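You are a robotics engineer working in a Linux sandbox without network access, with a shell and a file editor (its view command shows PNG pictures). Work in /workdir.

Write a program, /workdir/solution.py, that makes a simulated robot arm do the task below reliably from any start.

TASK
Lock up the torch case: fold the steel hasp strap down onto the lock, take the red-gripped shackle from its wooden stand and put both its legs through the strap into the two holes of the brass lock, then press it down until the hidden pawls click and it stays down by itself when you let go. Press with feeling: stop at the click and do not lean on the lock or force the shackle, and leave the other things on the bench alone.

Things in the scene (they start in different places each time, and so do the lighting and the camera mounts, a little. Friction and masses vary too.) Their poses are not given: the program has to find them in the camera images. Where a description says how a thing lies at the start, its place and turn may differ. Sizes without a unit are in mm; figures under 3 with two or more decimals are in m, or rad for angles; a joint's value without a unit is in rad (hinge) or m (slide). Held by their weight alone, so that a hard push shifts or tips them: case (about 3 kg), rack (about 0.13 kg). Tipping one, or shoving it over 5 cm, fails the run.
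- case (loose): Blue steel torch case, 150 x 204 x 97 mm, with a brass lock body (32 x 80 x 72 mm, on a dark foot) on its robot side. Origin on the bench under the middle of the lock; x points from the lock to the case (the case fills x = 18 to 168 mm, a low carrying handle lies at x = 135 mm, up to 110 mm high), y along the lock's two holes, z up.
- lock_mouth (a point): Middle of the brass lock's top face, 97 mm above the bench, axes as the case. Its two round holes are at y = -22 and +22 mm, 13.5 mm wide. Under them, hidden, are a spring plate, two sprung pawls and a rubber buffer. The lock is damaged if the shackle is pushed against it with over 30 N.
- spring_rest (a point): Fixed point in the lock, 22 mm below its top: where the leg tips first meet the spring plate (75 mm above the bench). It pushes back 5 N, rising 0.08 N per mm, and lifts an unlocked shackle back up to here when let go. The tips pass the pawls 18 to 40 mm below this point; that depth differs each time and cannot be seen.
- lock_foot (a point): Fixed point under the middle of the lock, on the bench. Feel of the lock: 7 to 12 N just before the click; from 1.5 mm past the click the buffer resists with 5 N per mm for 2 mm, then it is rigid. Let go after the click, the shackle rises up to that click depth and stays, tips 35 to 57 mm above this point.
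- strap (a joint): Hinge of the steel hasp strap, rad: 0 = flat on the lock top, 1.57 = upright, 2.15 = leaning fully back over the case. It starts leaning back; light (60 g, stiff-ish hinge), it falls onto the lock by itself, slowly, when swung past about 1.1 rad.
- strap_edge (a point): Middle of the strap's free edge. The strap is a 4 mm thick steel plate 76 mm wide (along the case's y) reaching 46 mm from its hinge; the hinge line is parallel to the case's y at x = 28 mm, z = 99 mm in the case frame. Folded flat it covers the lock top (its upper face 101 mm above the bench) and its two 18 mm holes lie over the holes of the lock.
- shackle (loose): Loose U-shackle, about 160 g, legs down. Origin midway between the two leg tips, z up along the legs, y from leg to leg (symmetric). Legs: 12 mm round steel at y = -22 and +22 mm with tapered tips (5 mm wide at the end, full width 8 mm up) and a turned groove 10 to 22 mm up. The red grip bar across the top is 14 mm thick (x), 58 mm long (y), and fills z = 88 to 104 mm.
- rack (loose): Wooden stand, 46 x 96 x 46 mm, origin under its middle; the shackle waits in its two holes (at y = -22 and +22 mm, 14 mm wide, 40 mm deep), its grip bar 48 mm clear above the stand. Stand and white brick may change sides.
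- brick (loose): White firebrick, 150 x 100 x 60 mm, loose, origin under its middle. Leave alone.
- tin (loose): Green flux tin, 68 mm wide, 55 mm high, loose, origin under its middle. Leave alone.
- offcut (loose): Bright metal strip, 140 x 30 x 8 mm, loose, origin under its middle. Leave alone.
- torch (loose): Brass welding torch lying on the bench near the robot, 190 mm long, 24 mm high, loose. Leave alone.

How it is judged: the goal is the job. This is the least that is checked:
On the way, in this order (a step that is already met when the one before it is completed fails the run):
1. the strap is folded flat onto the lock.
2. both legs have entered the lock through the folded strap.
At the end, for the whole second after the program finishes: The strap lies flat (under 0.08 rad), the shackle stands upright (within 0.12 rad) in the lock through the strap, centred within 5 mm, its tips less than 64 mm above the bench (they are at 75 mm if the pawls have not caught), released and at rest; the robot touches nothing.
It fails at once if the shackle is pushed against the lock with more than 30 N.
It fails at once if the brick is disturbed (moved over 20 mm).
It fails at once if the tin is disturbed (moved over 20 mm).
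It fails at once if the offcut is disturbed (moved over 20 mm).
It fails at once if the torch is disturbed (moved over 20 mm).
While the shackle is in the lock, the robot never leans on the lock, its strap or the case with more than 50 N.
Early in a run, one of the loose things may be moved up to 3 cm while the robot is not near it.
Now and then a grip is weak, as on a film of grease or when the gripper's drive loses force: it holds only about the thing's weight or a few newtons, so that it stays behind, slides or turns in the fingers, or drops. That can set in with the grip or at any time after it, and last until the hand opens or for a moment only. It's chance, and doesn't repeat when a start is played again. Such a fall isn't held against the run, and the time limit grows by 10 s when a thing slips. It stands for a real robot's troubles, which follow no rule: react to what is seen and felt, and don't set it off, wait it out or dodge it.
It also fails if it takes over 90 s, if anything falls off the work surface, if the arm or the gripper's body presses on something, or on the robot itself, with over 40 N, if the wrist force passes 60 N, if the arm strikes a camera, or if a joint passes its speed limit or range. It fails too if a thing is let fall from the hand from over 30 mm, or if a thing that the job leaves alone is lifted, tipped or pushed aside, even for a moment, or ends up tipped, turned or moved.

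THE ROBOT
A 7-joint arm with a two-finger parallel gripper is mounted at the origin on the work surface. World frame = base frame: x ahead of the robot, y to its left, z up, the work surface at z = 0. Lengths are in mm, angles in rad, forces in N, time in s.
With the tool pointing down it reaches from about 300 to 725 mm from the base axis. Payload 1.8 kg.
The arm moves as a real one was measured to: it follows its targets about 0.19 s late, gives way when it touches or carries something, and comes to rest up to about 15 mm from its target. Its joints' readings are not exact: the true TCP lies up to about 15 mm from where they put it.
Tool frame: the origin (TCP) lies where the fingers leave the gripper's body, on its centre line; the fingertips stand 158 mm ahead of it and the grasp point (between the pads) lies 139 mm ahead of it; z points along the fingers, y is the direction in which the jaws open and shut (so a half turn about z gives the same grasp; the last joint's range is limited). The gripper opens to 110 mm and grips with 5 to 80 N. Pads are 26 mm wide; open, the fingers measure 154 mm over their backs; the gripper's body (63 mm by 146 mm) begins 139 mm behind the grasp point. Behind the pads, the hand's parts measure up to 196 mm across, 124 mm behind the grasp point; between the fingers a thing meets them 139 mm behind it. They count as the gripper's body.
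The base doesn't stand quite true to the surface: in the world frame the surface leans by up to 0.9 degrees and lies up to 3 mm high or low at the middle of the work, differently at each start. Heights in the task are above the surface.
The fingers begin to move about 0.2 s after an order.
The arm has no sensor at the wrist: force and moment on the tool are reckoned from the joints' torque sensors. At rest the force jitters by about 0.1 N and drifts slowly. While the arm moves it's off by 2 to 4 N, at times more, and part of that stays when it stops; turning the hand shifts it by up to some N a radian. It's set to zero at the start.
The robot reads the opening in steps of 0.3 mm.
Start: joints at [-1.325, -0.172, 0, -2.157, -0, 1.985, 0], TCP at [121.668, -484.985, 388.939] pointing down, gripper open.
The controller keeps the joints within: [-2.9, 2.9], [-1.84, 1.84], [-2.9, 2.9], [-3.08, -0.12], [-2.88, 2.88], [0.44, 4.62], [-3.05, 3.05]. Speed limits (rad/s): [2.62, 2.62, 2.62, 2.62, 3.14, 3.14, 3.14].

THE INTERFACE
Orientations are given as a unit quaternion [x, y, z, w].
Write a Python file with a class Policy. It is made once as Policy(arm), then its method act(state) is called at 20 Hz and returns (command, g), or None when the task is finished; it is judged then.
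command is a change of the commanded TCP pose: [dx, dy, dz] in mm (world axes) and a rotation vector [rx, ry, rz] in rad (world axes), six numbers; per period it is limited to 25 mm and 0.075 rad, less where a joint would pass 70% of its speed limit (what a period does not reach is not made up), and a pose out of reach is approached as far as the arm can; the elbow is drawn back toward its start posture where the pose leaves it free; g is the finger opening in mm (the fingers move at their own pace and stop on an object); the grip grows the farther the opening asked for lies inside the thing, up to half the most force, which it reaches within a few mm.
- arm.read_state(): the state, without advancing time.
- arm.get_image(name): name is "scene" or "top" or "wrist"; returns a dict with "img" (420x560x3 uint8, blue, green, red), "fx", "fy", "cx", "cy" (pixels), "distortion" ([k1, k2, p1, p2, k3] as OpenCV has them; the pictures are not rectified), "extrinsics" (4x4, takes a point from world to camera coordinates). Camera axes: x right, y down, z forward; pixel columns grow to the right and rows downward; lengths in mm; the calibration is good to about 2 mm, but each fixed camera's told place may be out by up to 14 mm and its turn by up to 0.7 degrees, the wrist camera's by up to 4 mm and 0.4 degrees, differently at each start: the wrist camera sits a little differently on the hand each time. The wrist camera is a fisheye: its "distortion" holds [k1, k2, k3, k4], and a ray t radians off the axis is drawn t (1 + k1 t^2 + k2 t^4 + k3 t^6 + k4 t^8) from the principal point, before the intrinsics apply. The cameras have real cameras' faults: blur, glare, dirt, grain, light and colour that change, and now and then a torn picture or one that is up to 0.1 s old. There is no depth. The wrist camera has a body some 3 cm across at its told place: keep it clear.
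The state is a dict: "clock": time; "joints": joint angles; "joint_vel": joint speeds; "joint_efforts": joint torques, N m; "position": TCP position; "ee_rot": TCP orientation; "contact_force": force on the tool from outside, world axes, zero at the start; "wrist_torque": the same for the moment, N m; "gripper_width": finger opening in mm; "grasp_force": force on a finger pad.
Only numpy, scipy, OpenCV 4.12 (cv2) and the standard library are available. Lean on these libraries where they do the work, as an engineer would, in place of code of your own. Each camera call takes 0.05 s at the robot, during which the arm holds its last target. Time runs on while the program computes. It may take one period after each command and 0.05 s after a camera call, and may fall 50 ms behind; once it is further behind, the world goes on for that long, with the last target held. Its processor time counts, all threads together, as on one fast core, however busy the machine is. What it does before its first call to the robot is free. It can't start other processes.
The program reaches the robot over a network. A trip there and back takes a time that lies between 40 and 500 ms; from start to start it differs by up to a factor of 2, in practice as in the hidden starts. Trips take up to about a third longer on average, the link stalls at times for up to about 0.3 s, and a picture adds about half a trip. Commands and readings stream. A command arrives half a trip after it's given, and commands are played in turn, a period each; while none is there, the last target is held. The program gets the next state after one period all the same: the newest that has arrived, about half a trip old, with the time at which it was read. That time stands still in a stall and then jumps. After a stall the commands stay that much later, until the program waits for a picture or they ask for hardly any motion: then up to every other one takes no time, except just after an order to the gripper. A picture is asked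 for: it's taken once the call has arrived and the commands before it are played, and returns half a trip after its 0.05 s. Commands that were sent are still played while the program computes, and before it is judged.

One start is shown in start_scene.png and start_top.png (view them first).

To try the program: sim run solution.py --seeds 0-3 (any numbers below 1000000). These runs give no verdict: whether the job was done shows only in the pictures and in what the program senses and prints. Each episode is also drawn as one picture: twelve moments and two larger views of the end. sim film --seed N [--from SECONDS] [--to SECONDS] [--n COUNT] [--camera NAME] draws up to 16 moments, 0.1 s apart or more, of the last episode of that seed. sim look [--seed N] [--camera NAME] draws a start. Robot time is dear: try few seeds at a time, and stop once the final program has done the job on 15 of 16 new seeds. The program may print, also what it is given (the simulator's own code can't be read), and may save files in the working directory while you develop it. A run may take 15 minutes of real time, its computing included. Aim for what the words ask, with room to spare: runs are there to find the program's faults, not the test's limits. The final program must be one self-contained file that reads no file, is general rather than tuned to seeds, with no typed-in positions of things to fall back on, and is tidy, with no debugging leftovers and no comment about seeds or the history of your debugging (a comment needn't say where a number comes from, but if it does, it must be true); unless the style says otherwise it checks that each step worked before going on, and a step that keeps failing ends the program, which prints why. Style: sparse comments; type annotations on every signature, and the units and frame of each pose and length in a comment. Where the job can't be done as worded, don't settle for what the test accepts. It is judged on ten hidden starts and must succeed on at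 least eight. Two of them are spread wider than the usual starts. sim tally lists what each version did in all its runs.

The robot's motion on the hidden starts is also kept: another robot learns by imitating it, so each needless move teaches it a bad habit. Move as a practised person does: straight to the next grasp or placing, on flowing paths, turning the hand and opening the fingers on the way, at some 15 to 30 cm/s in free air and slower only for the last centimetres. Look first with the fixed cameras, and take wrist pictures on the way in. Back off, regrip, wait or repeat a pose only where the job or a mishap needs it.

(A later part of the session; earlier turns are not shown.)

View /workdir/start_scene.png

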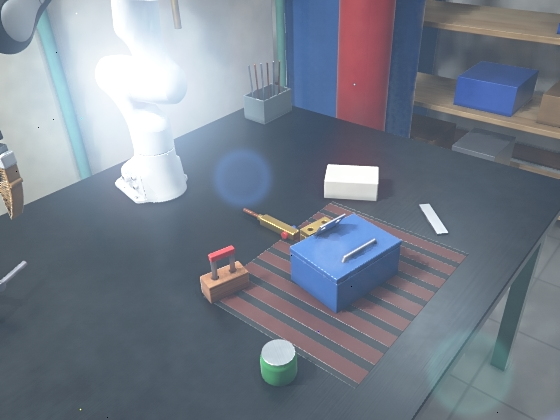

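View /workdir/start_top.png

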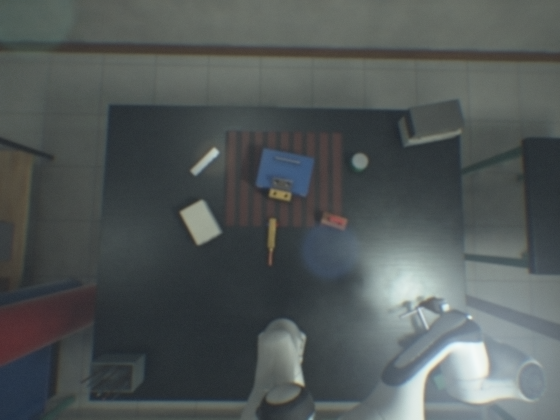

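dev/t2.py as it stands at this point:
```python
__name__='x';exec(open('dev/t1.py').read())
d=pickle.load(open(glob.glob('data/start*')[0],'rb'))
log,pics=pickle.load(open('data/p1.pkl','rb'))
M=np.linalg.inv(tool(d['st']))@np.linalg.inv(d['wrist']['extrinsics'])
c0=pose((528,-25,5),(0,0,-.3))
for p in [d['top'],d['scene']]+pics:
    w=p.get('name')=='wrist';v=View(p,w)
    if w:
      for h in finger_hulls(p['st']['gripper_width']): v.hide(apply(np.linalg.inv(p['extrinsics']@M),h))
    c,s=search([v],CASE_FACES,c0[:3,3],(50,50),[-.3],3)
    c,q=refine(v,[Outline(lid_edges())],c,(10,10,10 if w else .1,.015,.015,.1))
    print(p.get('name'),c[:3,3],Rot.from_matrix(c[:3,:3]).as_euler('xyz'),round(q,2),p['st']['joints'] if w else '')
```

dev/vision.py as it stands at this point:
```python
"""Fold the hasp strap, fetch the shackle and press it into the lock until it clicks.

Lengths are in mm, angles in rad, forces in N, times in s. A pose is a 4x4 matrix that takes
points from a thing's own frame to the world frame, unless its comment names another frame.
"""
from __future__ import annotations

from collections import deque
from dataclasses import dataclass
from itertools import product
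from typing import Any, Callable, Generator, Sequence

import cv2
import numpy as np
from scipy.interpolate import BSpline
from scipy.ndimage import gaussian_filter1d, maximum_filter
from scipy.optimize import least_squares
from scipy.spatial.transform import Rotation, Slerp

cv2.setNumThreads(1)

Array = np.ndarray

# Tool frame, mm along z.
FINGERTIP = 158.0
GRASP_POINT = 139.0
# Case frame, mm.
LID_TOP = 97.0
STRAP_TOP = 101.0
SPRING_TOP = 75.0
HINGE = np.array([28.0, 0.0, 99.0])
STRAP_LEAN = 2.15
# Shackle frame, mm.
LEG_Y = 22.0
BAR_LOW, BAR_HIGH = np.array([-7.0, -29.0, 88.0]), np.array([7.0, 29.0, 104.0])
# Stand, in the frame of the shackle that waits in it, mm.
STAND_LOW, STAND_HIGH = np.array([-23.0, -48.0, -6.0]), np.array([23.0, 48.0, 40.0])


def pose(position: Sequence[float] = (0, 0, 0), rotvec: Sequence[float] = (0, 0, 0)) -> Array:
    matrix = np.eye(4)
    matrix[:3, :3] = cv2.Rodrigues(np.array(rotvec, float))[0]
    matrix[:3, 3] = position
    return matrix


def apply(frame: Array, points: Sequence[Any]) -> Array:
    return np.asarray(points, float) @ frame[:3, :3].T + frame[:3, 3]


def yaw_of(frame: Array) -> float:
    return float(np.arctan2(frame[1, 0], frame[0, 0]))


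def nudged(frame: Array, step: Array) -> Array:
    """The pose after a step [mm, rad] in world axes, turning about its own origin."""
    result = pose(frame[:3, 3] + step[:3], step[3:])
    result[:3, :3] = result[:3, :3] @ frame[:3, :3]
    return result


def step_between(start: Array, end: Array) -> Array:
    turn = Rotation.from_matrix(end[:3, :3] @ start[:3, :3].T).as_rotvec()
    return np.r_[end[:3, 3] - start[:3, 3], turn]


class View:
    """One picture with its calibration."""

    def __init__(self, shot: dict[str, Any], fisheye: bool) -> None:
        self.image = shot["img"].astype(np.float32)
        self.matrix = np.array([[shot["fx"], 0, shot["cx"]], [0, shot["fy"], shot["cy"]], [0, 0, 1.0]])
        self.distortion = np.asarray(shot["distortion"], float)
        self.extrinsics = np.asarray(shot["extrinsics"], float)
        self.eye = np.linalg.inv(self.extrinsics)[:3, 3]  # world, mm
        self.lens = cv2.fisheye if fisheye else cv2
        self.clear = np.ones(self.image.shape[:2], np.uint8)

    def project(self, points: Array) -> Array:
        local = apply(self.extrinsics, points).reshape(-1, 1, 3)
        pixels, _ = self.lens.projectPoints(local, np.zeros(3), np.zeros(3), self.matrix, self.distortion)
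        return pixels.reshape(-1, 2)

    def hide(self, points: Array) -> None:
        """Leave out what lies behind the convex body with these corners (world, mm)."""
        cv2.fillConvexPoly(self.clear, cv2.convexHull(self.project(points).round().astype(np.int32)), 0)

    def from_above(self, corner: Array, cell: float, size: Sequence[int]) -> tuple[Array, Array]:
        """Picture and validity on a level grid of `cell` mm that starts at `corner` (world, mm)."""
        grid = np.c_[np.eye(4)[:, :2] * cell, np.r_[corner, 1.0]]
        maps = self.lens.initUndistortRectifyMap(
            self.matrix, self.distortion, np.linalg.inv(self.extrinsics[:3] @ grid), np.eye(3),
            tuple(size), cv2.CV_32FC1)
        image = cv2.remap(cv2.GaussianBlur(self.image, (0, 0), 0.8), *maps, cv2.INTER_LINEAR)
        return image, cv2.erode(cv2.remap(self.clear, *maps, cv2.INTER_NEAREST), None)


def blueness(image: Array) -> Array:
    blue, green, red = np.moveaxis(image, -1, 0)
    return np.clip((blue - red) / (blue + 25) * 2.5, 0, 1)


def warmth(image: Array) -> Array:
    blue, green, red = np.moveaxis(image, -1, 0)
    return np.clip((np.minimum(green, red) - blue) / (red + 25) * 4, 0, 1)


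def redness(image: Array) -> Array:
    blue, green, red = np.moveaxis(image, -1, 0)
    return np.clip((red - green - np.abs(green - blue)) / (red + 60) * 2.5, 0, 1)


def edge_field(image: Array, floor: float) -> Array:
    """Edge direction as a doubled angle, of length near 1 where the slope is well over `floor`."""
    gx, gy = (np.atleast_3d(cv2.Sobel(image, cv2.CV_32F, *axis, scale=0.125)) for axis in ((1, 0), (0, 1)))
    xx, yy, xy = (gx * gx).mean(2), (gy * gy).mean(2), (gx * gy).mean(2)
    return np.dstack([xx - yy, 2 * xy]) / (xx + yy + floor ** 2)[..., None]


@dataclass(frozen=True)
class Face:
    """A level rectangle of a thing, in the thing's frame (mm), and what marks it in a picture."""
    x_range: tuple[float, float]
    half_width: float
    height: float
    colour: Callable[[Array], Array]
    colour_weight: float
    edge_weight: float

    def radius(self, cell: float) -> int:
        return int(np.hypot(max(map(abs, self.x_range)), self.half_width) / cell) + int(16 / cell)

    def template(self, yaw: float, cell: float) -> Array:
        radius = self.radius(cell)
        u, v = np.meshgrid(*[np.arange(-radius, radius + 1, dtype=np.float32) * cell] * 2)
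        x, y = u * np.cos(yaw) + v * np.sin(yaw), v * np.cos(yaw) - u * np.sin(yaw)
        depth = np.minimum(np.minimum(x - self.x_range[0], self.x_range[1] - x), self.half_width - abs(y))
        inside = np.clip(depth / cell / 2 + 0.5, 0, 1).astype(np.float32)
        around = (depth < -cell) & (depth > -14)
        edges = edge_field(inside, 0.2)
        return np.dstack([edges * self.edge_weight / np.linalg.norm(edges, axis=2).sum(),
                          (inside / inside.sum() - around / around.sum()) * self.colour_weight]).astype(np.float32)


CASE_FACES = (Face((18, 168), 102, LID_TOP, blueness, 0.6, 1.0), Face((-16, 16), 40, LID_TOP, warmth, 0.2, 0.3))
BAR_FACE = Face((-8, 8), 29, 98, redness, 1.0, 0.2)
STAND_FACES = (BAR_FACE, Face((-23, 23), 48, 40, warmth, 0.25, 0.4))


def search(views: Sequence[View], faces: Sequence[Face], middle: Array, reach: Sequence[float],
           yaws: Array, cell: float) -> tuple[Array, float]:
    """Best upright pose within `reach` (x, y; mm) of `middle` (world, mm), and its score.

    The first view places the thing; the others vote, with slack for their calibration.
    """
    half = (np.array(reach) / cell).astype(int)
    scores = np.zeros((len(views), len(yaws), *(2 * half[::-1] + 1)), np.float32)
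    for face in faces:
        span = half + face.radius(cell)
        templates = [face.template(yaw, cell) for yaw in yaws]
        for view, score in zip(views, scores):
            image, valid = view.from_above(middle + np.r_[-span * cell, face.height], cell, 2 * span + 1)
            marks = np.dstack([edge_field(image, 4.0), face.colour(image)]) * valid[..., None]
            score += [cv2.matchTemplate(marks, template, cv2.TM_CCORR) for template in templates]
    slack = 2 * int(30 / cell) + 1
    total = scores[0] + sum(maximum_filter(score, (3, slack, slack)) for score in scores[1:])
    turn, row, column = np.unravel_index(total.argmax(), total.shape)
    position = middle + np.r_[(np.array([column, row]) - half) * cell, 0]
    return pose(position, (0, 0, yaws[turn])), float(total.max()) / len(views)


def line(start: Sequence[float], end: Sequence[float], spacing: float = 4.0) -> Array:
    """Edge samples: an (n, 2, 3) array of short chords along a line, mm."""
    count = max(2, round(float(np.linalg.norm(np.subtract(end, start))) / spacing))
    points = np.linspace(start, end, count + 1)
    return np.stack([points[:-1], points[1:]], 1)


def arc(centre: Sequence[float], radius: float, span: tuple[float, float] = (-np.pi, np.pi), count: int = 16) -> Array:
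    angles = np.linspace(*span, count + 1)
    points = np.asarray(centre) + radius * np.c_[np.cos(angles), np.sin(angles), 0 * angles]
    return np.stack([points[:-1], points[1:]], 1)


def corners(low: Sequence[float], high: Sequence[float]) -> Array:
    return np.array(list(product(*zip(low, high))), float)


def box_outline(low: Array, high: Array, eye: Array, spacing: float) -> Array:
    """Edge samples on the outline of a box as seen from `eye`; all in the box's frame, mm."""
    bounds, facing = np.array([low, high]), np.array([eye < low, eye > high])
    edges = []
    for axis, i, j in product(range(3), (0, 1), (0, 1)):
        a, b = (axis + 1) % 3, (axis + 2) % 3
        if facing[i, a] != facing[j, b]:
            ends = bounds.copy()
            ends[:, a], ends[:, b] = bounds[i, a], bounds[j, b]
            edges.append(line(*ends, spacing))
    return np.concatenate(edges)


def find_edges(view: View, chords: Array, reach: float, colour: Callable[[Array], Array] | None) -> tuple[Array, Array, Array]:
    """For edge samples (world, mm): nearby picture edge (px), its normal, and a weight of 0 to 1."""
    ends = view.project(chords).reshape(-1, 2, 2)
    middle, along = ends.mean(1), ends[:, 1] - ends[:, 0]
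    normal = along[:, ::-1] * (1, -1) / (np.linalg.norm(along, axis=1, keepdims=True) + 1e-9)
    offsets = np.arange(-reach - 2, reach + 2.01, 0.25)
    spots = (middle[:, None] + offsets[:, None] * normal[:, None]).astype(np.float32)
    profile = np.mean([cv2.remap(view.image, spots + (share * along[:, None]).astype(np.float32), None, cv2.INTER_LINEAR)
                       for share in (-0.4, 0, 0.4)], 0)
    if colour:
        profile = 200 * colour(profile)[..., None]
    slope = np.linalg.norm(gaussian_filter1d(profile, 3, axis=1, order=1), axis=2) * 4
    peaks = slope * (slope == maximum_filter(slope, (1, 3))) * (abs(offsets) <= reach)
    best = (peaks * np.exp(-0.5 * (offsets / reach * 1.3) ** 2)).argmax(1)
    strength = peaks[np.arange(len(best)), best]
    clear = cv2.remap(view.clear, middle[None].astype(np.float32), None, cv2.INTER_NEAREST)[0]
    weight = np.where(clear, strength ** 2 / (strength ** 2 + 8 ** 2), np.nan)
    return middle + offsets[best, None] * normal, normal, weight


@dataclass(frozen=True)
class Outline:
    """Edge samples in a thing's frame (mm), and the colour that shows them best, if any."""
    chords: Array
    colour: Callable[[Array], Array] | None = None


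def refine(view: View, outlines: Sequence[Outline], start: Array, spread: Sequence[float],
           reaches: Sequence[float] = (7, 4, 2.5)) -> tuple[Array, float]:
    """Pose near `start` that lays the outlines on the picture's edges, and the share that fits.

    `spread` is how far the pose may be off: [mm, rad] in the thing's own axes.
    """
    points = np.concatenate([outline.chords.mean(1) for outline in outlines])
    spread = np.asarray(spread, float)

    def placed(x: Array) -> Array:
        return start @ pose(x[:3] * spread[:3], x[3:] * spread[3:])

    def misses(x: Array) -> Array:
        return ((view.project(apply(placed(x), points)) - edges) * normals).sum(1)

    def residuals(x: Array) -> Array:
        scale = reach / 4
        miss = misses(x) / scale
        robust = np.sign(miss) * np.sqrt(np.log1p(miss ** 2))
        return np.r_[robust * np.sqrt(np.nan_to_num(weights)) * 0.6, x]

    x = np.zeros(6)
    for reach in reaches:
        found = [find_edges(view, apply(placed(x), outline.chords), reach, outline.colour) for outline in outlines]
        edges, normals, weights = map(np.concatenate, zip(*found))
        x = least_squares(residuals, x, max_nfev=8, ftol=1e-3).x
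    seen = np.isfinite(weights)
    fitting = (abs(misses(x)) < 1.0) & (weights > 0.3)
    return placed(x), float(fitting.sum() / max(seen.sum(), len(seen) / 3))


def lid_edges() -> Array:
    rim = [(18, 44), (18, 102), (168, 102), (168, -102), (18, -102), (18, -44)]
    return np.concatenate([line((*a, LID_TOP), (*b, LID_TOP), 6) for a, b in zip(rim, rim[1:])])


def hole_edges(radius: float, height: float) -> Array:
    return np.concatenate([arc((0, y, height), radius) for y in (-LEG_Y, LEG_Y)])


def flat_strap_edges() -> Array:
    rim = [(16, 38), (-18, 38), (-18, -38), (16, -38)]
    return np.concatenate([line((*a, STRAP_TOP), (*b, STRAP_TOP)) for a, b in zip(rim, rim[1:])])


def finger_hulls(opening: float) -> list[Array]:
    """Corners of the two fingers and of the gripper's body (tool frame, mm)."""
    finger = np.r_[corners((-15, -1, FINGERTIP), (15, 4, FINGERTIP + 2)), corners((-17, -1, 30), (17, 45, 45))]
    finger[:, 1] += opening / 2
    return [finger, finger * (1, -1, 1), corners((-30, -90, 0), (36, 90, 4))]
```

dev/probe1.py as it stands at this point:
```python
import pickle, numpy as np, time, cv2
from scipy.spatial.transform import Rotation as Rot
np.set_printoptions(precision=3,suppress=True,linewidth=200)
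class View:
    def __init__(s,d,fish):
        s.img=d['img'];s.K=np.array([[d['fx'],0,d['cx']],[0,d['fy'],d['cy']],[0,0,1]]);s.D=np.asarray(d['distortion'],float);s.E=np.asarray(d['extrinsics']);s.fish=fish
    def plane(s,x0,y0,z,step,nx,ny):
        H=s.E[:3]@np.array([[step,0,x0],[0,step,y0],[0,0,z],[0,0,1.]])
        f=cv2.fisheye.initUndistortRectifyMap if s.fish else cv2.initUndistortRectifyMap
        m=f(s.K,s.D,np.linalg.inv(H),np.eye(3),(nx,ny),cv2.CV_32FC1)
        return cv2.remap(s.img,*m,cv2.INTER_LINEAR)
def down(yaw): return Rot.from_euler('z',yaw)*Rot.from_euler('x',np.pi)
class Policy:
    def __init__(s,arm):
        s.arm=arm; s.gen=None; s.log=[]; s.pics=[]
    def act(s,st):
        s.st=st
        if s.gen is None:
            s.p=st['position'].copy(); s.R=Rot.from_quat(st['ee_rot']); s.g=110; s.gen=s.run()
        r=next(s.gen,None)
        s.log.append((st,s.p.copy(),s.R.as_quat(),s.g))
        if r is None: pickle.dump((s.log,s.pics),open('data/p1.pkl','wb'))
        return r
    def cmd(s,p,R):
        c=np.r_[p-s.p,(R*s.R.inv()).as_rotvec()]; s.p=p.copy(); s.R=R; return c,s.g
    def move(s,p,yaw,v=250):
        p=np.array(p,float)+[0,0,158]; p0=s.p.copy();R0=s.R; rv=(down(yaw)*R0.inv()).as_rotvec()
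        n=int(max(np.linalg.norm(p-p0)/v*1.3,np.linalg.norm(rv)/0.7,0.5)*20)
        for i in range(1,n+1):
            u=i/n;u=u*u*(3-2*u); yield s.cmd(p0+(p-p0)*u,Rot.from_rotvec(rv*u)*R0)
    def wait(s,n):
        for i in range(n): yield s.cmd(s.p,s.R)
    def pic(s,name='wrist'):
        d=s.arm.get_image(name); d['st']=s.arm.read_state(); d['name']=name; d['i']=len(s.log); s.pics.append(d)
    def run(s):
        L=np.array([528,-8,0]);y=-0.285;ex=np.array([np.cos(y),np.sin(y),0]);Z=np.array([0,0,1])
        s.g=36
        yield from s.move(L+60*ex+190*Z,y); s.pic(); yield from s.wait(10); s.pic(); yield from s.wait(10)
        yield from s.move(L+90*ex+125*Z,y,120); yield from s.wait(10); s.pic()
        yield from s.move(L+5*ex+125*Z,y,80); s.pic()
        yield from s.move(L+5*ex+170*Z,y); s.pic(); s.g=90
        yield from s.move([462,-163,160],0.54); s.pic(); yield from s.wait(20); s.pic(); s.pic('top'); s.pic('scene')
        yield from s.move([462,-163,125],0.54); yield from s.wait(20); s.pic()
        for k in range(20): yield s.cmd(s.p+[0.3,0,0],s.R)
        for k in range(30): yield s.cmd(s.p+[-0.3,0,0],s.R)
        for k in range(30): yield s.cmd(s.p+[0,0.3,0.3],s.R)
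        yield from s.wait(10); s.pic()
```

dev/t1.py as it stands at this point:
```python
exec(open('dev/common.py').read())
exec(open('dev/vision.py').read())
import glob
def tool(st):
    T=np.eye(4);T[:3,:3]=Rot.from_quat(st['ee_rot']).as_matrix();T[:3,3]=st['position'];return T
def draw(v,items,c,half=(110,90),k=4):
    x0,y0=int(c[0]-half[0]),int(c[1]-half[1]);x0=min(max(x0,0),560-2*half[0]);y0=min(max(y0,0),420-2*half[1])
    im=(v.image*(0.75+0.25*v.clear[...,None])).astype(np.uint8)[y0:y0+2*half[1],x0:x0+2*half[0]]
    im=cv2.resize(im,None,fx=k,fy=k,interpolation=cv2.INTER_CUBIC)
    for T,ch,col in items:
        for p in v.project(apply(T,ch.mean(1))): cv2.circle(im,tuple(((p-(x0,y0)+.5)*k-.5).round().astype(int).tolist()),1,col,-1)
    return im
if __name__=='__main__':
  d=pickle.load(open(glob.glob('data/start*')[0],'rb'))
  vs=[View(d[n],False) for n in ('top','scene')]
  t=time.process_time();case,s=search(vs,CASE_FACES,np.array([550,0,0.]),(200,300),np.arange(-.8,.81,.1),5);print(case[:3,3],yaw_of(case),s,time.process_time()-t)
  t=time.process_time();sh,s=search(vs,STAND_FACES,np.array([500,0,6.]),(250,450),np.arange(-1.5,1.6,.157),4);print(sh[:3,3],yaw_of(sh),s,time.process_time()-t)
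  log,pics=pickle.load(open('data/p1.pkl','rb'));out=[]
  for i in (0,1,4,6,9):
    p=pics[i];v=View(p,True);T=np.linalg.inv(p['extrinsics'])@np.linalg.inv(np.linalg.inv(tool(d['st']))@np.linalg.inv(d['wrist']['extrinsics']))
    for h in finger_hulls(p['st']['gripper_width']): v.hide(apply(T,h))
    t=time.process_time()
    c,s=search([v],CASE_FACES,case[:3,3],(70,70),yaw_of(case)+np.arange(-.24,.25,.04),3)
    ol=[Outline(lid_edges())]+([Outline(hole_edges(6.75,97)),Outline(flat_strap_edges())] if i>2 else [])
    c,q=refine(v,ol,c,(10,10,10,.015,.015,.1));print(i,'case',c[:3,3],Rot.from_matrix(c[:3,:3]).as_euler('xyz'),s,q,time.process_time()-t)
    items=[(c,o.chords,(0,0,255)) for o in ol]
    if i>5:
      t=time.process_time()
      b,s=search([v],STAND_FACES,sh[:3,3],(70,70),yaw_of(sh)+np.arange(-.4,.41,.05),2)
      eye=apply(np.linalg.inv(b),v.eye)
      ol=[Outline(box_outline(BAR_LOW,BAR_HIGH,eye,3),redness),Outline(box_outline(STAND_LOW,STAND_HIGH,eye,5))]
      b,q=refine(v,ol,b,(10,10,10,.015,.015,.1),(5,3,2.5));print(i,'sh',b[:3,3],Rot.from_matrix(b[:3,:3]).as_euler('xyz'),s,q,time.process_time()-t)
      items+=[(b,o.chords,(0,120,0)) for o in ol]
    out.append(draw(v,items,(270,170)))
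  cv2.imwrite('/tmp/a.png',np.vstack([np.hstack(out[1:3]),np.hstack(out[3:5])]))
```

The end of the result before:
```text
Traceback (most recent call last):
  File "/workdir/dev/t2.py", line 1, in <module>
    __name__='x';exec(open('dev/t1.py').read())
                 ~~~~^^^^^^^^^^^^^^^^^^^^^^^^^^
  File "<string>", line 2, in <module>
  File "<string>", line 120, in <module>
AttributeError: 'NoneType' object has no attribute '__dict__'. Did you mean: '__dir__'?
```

```bash
cd /workdir; sed -i '/^@dataclass/d; /^from dataclasses/d; s/^class Face:/class Face(NamedTuple):/; s/^class Outline:/class Outline(NamedTuple):/; s/Generator, Sequence/Generator, NamedTuple, Sequence/' dev/vision.py; python3 dev/t2.py
```

```text
None [529.965  -9.834   5.001] [-0.001 -0.007 -0.295] 0.9 
None [507.512   8.902   5.002] [ 0.018  0.015 -0.297] 0.95 
wrist [527.322 -17.868   6.984] [-0.003  0.002 -0.299] 0.81 [-0.428  0.105  0.397 -1.956 -0.03   2.064  0.26 ]
wrist [527.238 -17.649   6.72 ] [ 0.002  0.001 -0.299] 0.81 [-0.365  0.11   0.332 -1.947 -0.031  2.061  0.26 ]
wrist [528.098 -33.759   7.749] [ 0.002  0.01  -0.298] 0.81 [-0.212  0.258  0.168 -1.907 -0.04   2.15   0.26 ]
wrist [529.782 -33.519   6.559] [ 0.002 -0.003 -0.298] 0.86 [-0.14   0.062  0.122 -2.172 -0.023  2.212  0.263]
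wrist [528.779 -33.561  11.257] [ 0.005  0.001 -0.296] 0.85 [-0.122 -0.016  0.103 -2.154 -0.016  2.148  0.263]
wrist [527.923 -38.689   6.463] [ 0.003  0.003 -0.291] 0.89 [-0.224 -0.111 -0.114 -2.28  -0.016  2.148 -0.827]
wrist [528.683 -38.823   6.307] [ 0.001 -0.    -0.296] 0.88 [-0.242 -0.113 -0.093 -2.283 -0.016  2.149 -0.849]
top [532.499 -26.62    5.   ] [-0.001 -0.006 -0.298] 0.89 
scene [511.386 -10.067   5.002] [ 0.014  0.008 -0.295] 0.93 
wrist [529.13  -37.969   5.686] [ 0.006 -0.003 -0.292] 0.87 [-0.276 -0.084 -0.059 -2.344 -0.016  2.244 -0.852]
wrist [529.247 -37.863   5.819] [ 0.006 -0.002 -0.293] 0.89 [-0.307 -0.095 -0.016 -2.346 -0.016  2.248 -0.855]
```

```bash
cd /workdir; python3 - <<'E'
s=open('dev/probe1.py').read()
s=s[:s.index('    def run(s):')].replace('p1.pkl','p2.pkl')+'''    def run(s):
        s.g=20
        yield from s.move([560,-30,190],-.3); yield from s.wait(20)
        for ax,amp in ((0,20),(1,20),(2,25),(3,.06),(4,.06),(5,.06)):
            for sg,n in ((1,16),(0,8),(-1,24),(0,8),(1,8)):
                for k in range(n):
                    d=np.zeros(6);d[ax]=sg*amp/12
                    yield s.cmd(s.p+d[:3],Rot.from_rotvec(d[3:])*s.R)
        yield from s.move([625,-55,125],-.3,80); yield from s.wait(10)
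        f0=s.st['contact_force'][2]
        while s.st['contact_force'][2]-f0<14 and s.p[2]>158+60: yield s.cmd(s.p-[0,0,.6],s.R)
        yield from s.wait(15)
        for k in range(40): yield s.cmd(s.p+[0,0,.8],s.R)
'''
open('dev/probe2.py','w').write(s)
E
sim run dev/probe2.py --seeds 0; python3 -c "
exec(open('dev/common.py').read())
log,pics=pickle.load(open('data/p2.pkl','rb'))
t=[];E=[];Q=[];C=[];P=[]
R0=Rot.from_quat(log[90][2]);p0=log[90][1]
for i,(st,p,q,g) in enumerate(log[80:]):
    C.append(np.r_[p-p0,1000*(Rot.from_quat(q)*R0.inv()).as_rotvec()]);P.append(np.r_[st['position']-p0,1000*(Rot.from_quat(st['ee_rot'])*R0.inv()).as_rotvec()]);t.append((i+80)*.05)
C=np.array(C);P=np.array(P)
plot([(f'{k}',t,np.c_[C[:,k],P[:,k]]) for k in range(6)]+[('F',t,[l[0]['contact_force'] for l in log[80:]]),('M',t,[l[0]['wrist_torque'] for l in log[80:]])],'/tmp/a.png')
for st,p,q,g in log[-130::3]: print(p[2].round(1),st['position']-p,st['contact_force'],st['joint_efforts'])
"
```

View /tmp/a.png

```text
seed 0: ran (34.08 s)
  peaks (forces smoothed over 0.04 s; joint_speed as a share of its limit): {'wrist_N': 18.3, 'joint_speed': 0.16}
seed 0 drawn, picture: /workdir/pics/film_3_0.png
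1 run
275.2 [-5.921  1.317  5.778] [-6.896 -1.529  0.488] [  0.177 -42.378   0.678  27.905   1.956   5.167  -0.117]
273.4 [-5.728  1.309  6.062] [-6.57  -1.327  1.223] [  0.132 -41.925   0.671  27.209   1.905   4.942  -0.144]
271.6 [-5.325  1.274  5.994] [-6.529 -1.873  0.996] [  0.385 -42.25    0.962  27.235   1.962   4.979  -0.141]
269.8 [-4.911  1.201  5.977] [-6.953 -2.1    0.744] [  0.581 -42.496   1.174  27.285   2.019   5.048  -0.15 ]
268.0 [-4.531  1.123  6.196] [-6.932 -2.034  1.068] [  0.649 -42.438   1.291  27.105   2.022   5.068  -0.135]
266.2 [-4.115  1.036  6.297] [-7.224 -2.29   0.773] [  0.782 -42.695   1.455  27.178   2.071   5.153  -0.133]
264.4 [-3.771  0.975  6.645] [-6.775 -2.7    0.971] [  0.999 -42.638   1.702  26.852   2.107   5.05   -0.161]
262.6 [-3.514  0.929  7.351] [-7.042 -2.831  0.667] [  1.067 -42.88    1.819  26.986   2.146   5.133  -0.145]
260.8 [-2.956  0.833  6.738] [-6.695 -2.597  0.432] [  0.889 -43.115   1.653  26.774   2.071   5.068  -0.155]
259.0 [-2.669  0.783  7.102] [-6.267 -2.146  0.388] [  0.637 -43.408   1.411  26.777   1.995   4.989  -0.172]
257.2 [-2.503  0.751  8.144] [-6.083 -2.093  0.544] [  0.626 -43.031   1.417  26.403   1.973   4.898  -0.174]
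255.4 [-2.222  0.715  9.064] [-6.342 -1.98   0.711] [  0.505 -42.974   1.307  26.276   1.947   4.962  -0.158]
253.6 [-1.888  0.666  9.396] [-6.631 -1.99   0.412] [  0.568 -43.316   1.404  26.398   1.985   5.041  -0.142]
251.8 [-1.517  0.606  9.33 ] [-7.001 -1.832  0.942] [  0.422 -43.433   1.281  26.386   1.929   5.133  -0.141]
250.0 [-1.453  0.603 10.732] [-7.821 -1.705  3.241] [  0.427 -42.641   1.308  25.959   1.945   5.206  -0.13 ]
248.2 [-1.453  0.598 12.52 ] [-7.8   -1.646  3.252] [  0.378 -42.218   1.274  25.644   1.936   5.237  -0.136]
246.4 [-1.46   0.601 14.239] [-8.011 -1.751  4.036] [  0.402 -41.677   1.307  25.301   1.929   5.247  -0.14 ]
244.6 [-1.475  0.601 15.959] [-8.367 -1.512  4.894] [  0.385 -41.359   1.316  25.07    1.931   5.255  -0.133]
242.8 [-1.475  0.601 17.759] [-8.367 -1.512  4.894] [  0.385 -41.359   1.316  25.07    1.931   5.255  -0.133]
241.0 [-1.519  0.611 19.304] [-8.879 -1.391  7.562] [  0.265 -40.105   1.238  24.181   1.885   5.251  -0.137]
239.2 [-1.527  0.607 21.062] [-9.152 -1.494  7.997] [  0.247 -39.872   1.235  24.033   1.893   5.293  -0.134]
237.4 [-1.545  0.607 22.754] [-9.55  -1.406  9.476] [  0.29  -39.306   1.262  23.658   1.889   5.323  -0.129]
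235.6 [-1.56   0.611 24.474] [-9.716 -1.435 10.187] [  0.315 -38.873   1.319  23.39    1.901   5.367  -0.136]
233.8 [-1.578  0.607 26.178] [-10.114  -1.496  11.615] [  0.306 -38.315   1.335  23.037   1.897   5.4    -0.125]
232.0 [-1.595  0.616 27.888] [-10.594  -1.289  12.718] [  0.313 -37.835   1.324  22.72    1.901   5.434  -0.132]
231.4 [-1.607  0.614 28.415] [-10.783  -1.289  13.864] [  0.31  -37.357   1.34   22.407   1.909   5.44   -0.142]
231.4 [-1.624  0.613 28.336] [-11.198  -1.065  14.932] [  0.246 -36.918   1.282  22.13    1.891   5.492  -0.12 ]
231.4 [-1.637  0.614 28.26 ] [-11.519  -1.012  16.247] [  0.227 -36.347   1.279  21.77    1.899   5.525  -0.122]
231.4 [-1.655  0.616 28.176] [-11.89   -1.148  17.331] [  0.237 -35.773   1.278  21.369   1.878   5.531  -0.131]
231.4 [-1.653  0.616 28.168] [-11.911  -1.217  17.6  ] [  0.231 -35.705   1.276  21.337   1.879   5.541  -0.138]
233.0 [-1.654  0.616 26.554] [-11.949  -1.211  17.877] [  0.231 -35.648   1.3    21.273   1.872   5.521  -0.129]
235.4 [-1.656  0.618 24.15 ] [-12.     -1.102  17.696] [  0.215 -35.641   1.303  21.263   1.876   5.53   -0.142]
237.8 [-1.656  0.609 21.752] [-11.857  -1.154  17.816] [  0.197 -35.678   1.299  21.29    1.88    5.524  -0.117]
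240.2 [-1.655  0.616 19.371] [-11.925  -1.086  17.661] [  0.237 -36.342   1.339  21.758   1.88    5.464  -0.126]
242.6 [-1.642  0.615 17.059] [-11.842  -1.177  16.363] [  0.256 -37.044   1.358  22.2     1.886   5.414  -0.13 ]
245.0 [-1.635  0.611 14.741] [-11.62   -1.017  15.305] [  0.239 -37.677   1.332  22.604   1.869   5.348  -0.127]
247.4 [-1.626  0.609 12.423] [-11.5    -1.123  14.026] [  0.246 -38.404   1.351  23.075   1.872   5.301  -0.126]
249.8 [-1.614  0.609 10.113] [-11.298  -1.09   12.966] [  0.242 -39.122   1.352  23.565   1.875   5.247  -0.144]
252.2 [-1.602  0.607  7.803] [-11.267  -1.215  11.801] [  0.236 -39.766   1.354  24.031   1.879   5.212  -0.133]
254.6 [-1.595  0.597  5.48 ] [-11.027  -1.104  10.704] [  0.221 -40.416   1.324  24.47    1.867   5.161  -0.13 ]
257.0 [-1.591  0.606  3.113] [-10.958  -1.196  10.468] [  0.244 -40.6     1.356  24.607   1.876   5.131  -0.136]
259.4 [-1.574  0.598  0.873] [-10.377  -1.186   8.345] [  0.238 -41.771   1.33   25.368   1.876   5.03   -0.133]
261.8 [-1.574  0.596 -1.516] [-10.446  -1.158   8.171] [  0.226 -41.936   1.333  25.492   1.856   5.009  -0.137]
263.4 [-1.56   0.596 -3.011] [-9.966 -1.207  6.938] [  0.198 -42.528   1.314  25.912   1.865   4.963  -0.138]
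```

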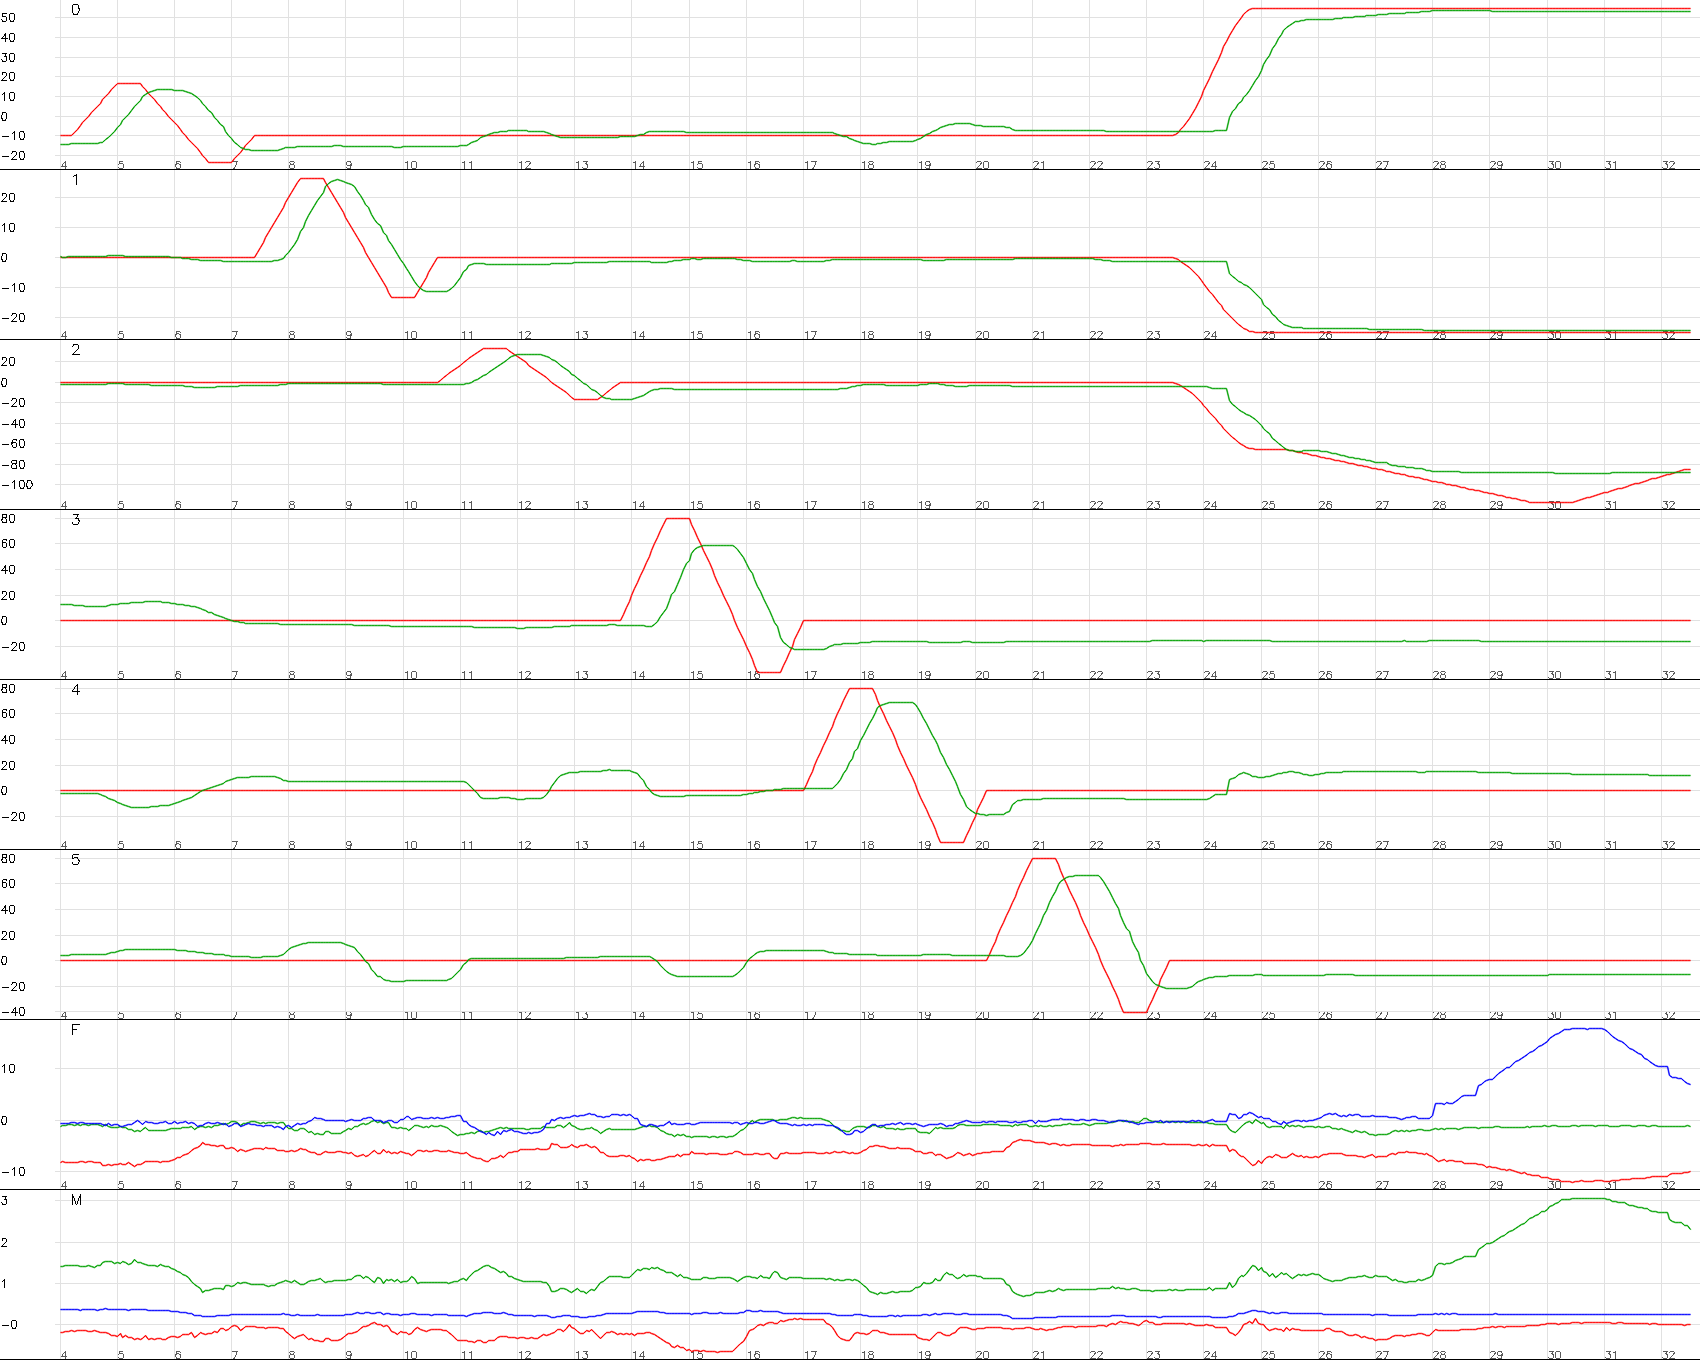

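```bash
cd /workdir; cat > dev/ident.py <<'E'
exec(open('dev/common.py').read())
from scipy.optimize import least_squares
log,pics=pickle.load(open('data/p2.pkl','rb'))
def kin(q,off=190.5):
    T,ax,o=fk(q);p=T[:3,3]+T[:3,2]*off
    return p,T[:3,:3],np.r_[np.cross(ax,p-o).T/1000,ax.T]
Kq=np.array([40,30,50,25,35,25,10.])
for off in (107,190.5):
  for kx in (400,750):
    q=log[-60][0]['joints'];J=kin(q)[2];Jf=kin(q,off)[2];K=np.diag(Kq)+Jf.T@np.diag([kx]*3+[15]*3)@Jf
    print(off,kx,(np.linalg.inv(J@np.linalg.inv(K)@J.T))[:,2],'tau per mm',K@np.linalg.pinv(J)[:,2]/1000)
a,b=log[-76],log[-58];print('meas',(b[0]['joint_efforts']-a[0]['joint_efforts'])/(18*.6),(b[0]['contact_force']-a[0]['contact_force'])/(18*.6))
t=np.array([l[0]['clock'] for l in log]);Q=np.array([l[0]['joints'] for l in log]);V=np.array([l[0]['joint_vel'] for l in log])
print(np.c_[np.arange(len(t))*.05-t,Q][::25])
E
python3 dev/ident.py
```

```text
107 400 [ 71.85   -4.34  583.858   7.925  82.802  -1.038] tau per mm [ 0.    -0.287 -0.     0.203  0.    -0.019 -0.   ]
107 750 [ 71.85   -4.34  933.858   8.387  82.402  -1.038] tau per mm [ 0.    -0.507 -0.001  0.359  0.     0.011 -0.   ]
190.5 400 [ 71.85   -4.34  583.858   7.397  83.259  -1.038] tau per mm [ 0.    -0.287 -0.     0.202 -0.    -0.02  -0.   ]
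190.5 750 [ 71.85   -4.34  933.858   7.397  83.259  -1.038] tau per mm [ 0.    -0.506 -0.001  0.358 -0.001  0.01  -0.   ]
meas [-0.007  0.326  0.001 -0.218 -0.003  0.017  0.   ] [-0.206  0.021  0.724]
[[ 0.    -1.325 -0.17   0.    -2.156  0.     1.985  0.   ]
 [ 0.117 -1.234 -0.257  0.083 -2.263  0.012  1.985  0.   ]
 [ 0.117 -0.77  -0.328  0.366 -2.364  0.11   2.049  0.131]
 [ 0.117 -0.448  0.028  0.397 -2.043  0.003  2.07   0.24 ]
 [ 0.117 -0.307  0.05   0.256 -2.013  0.001  2.07   0.24 ]
 [ 0.117 -0.216  0.107  0.166 -1.946 -0.006  2.057  0.245]
 [ 0.117 -0.165  0.026  0.11  -2.042 -0.006  2.057  0.245]
 [ 0.133 -0.102  0.027  0.096 -2.038 -0.006  2.057  0.282]
 [ 0.117 -0.093  0.028  0.037 -2.036 -0.006  2.057  0.263]
 [ 0.125 -0.08   0.03   0.024 -2.027 -0.006  2.057  0.245]
 [ 0.117 -0.079  0.024  0.024 -1.972 -0.006  1.999  0.245]
 [ 0.117 -0.078  0.06   0.024 -2.033 -0.006  2.078  0.245]
 [ 0.142 -0.078  0.05   0.012 -2.024  0.053  2.075  0.221]
 [ 0.125 -0.071  0.05   0.009 -2.024  0.025  2.073  0.22 ]
 [ 0.125 -0.059  0.05   0.009 -2.024 -0.023  2.073  0.255]
 [ 0.125 -0.059  0.068  0.009 -1.976 -0.022  1.976  0.255]
 [ 0.117 -0.059  0.049  0.009 -2.02  -0.019  2.087  0.255]
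 [ 0.125 -0.059  0.047  0.009 -2.023 -0.018  2.077  0.22 ]
 [ 0.125 -0.059  0.047  0.007 -2.023 -0.018  2.077  0.217]
 [ 0.117 -0.059  0.047  0.007 -2.023 -0.018  2.077  0.278]
 [ 0.125 -0.067  0.182 -0.004 -1.941 -0.018  2.114  0.25 ]
 [ 0.117 -0.077  0.291 -0.006 -1.86  -0.018  2.138  0.238]
 [ 0.125 -0.078  0.316 -0.006 -1.86  -0.018  2.162  0.238]
 [ 0.333 -0.078  0.325 -0.006 -1.86  -0.018  2.172  0.238]
 [ 0.133 -0.078  0.325 -0.006 -1.863 -0.018  2.176  0.238]
 [ 0.117 -0.078  0.325 -0.006 -1.863 -0.018  2.177  0.238]
 [ 0.125 -0.078  0.324 -0.006 -1.863 -0.018  2.177  0.238]]
```

```bash
cd /workdir; cat > dev/ident2.py <<'E'
exec(open('dev/common.py').read())
from scipy.optimize import least_squares
log,pics=pickle.load(open('data/p2.pkl','rb'));log=log[:545]
def kin(q,off=190.5):
    T,ax,o=fk(q);p=T[:3,3]+T[:3,2]*off
    return p,T[:3,:3],np.r_[np.cross(ax,p-o).T/1000,ax.T]
t=np.array([l[0]['clock'] for l in log]);Q=np.array([l[0]['joints'] for l in log])
q0=Q[0]
def ik(g):
    q=q0.copy();out=[]
    for st,p,r,_ in log:
        for it in range(2):
            pp,R,J=kin(q);e=np.r_[(p-pp)/1000,Rot.from_matrix(Rot.from_quat(r).as_matrix()@R.T).as_rotvec()];Ji=np.linalg.pinv(J)
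            q=q+Ji@e+(it==0)*g*(np.eye(7)-Ji@J)@(q0-q)
        out.append(q)
    return np.array(out)
Js=[kin(q)[2] for q in Q]
tt=np.arange(len(t))*.05
Qm=np.array([np.interp(tt,t,Q[:,k]) for k in range(7)]).T
from functools import lru_cache
ikc=lru_cache(None)(ik)
def sim(x,Qd):
    f=x[:7];kx,kr,lag,d=x[7:11];Kq=np.array([40,30,50,25,35,25,10.]);q=Qm[0].copy();out=[];v=np.zeros(7)
    Qd=np.array([np.interp(tt-d,tt,Qd[:,k]) for k in range(7)]).T
    for i in range(len(tt)):
        J=Js[i];K=np.diag(Kq)+J.T@np.diag([kx]*3+[kr]*3)@J;D=(np.diag([4,6,5,5,3,2,1.])+J.T@np.diag([37]*3+[2]*3)@J)*lag+K*.05
        b=K@(Qd[i]-q)
        for it in range(12):
            for k in range(7):
                r=b[k]-D[k]@v+D[k,k]*v[k];v[k]=np.sign(r)*max(abs(r)-f[k],0)/D[k,k]
        q=q+v*.05;out.append(q)
    return np.array(out)
def cart(dq): return np.array([J@d for J,d in zip(Js,dq)])*[1000,1000,1000,300,300,300]
for g in (.02,.03,.05,.08): print(g,np.abs(ikc(g)-Qm)[90:200,2].mean())
g=min((.02,.03,.04,.05,.06,.08),key=lambda g:np.abs(ikc(g)-Qm)[90:200,2].mean());print(g)
x0=np.r_[[1,1.5,1,1.5,.8,.5,.4],400,15,1,.12]
r=least_squares(lambda x:cart(sim(x,ikc(g))-Qm)[75:].ravel(),x0,x_scale=x0,diff_step=.03,loss='soft_l1',max_nfev=14)
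print(r.x);S=sim(r.x,ikc(g));E=cart(S-Qm);print(E[75:].std(0))
A=cart(Qm-ikc(g))[75:];B=cart(S-ikc(g))[75:]
plot([(f'{k}',tt[75:],np.clip(np.c_[A[:,k],B[:,k]],-15,15)) for k in range(6)],'/tmp/a.png')
E
time python3 dev/ident2.py
```

View /tmp/a.png

```text
0.02 0.49738148236576724
0.03 0.49025695216275184
0.05 0.48577817218858566
0.08 0.4845133832921711
0.08
[  0.267   1.129  -0.185   0.553   1.046   0.7     0.289 413.906  10.593   1.282   0.313]
[1.408 0.929 5.943 2.772 3.398 2.125]

real	0m58.634s
user	0m59.316s
sys	0m0.217s
```

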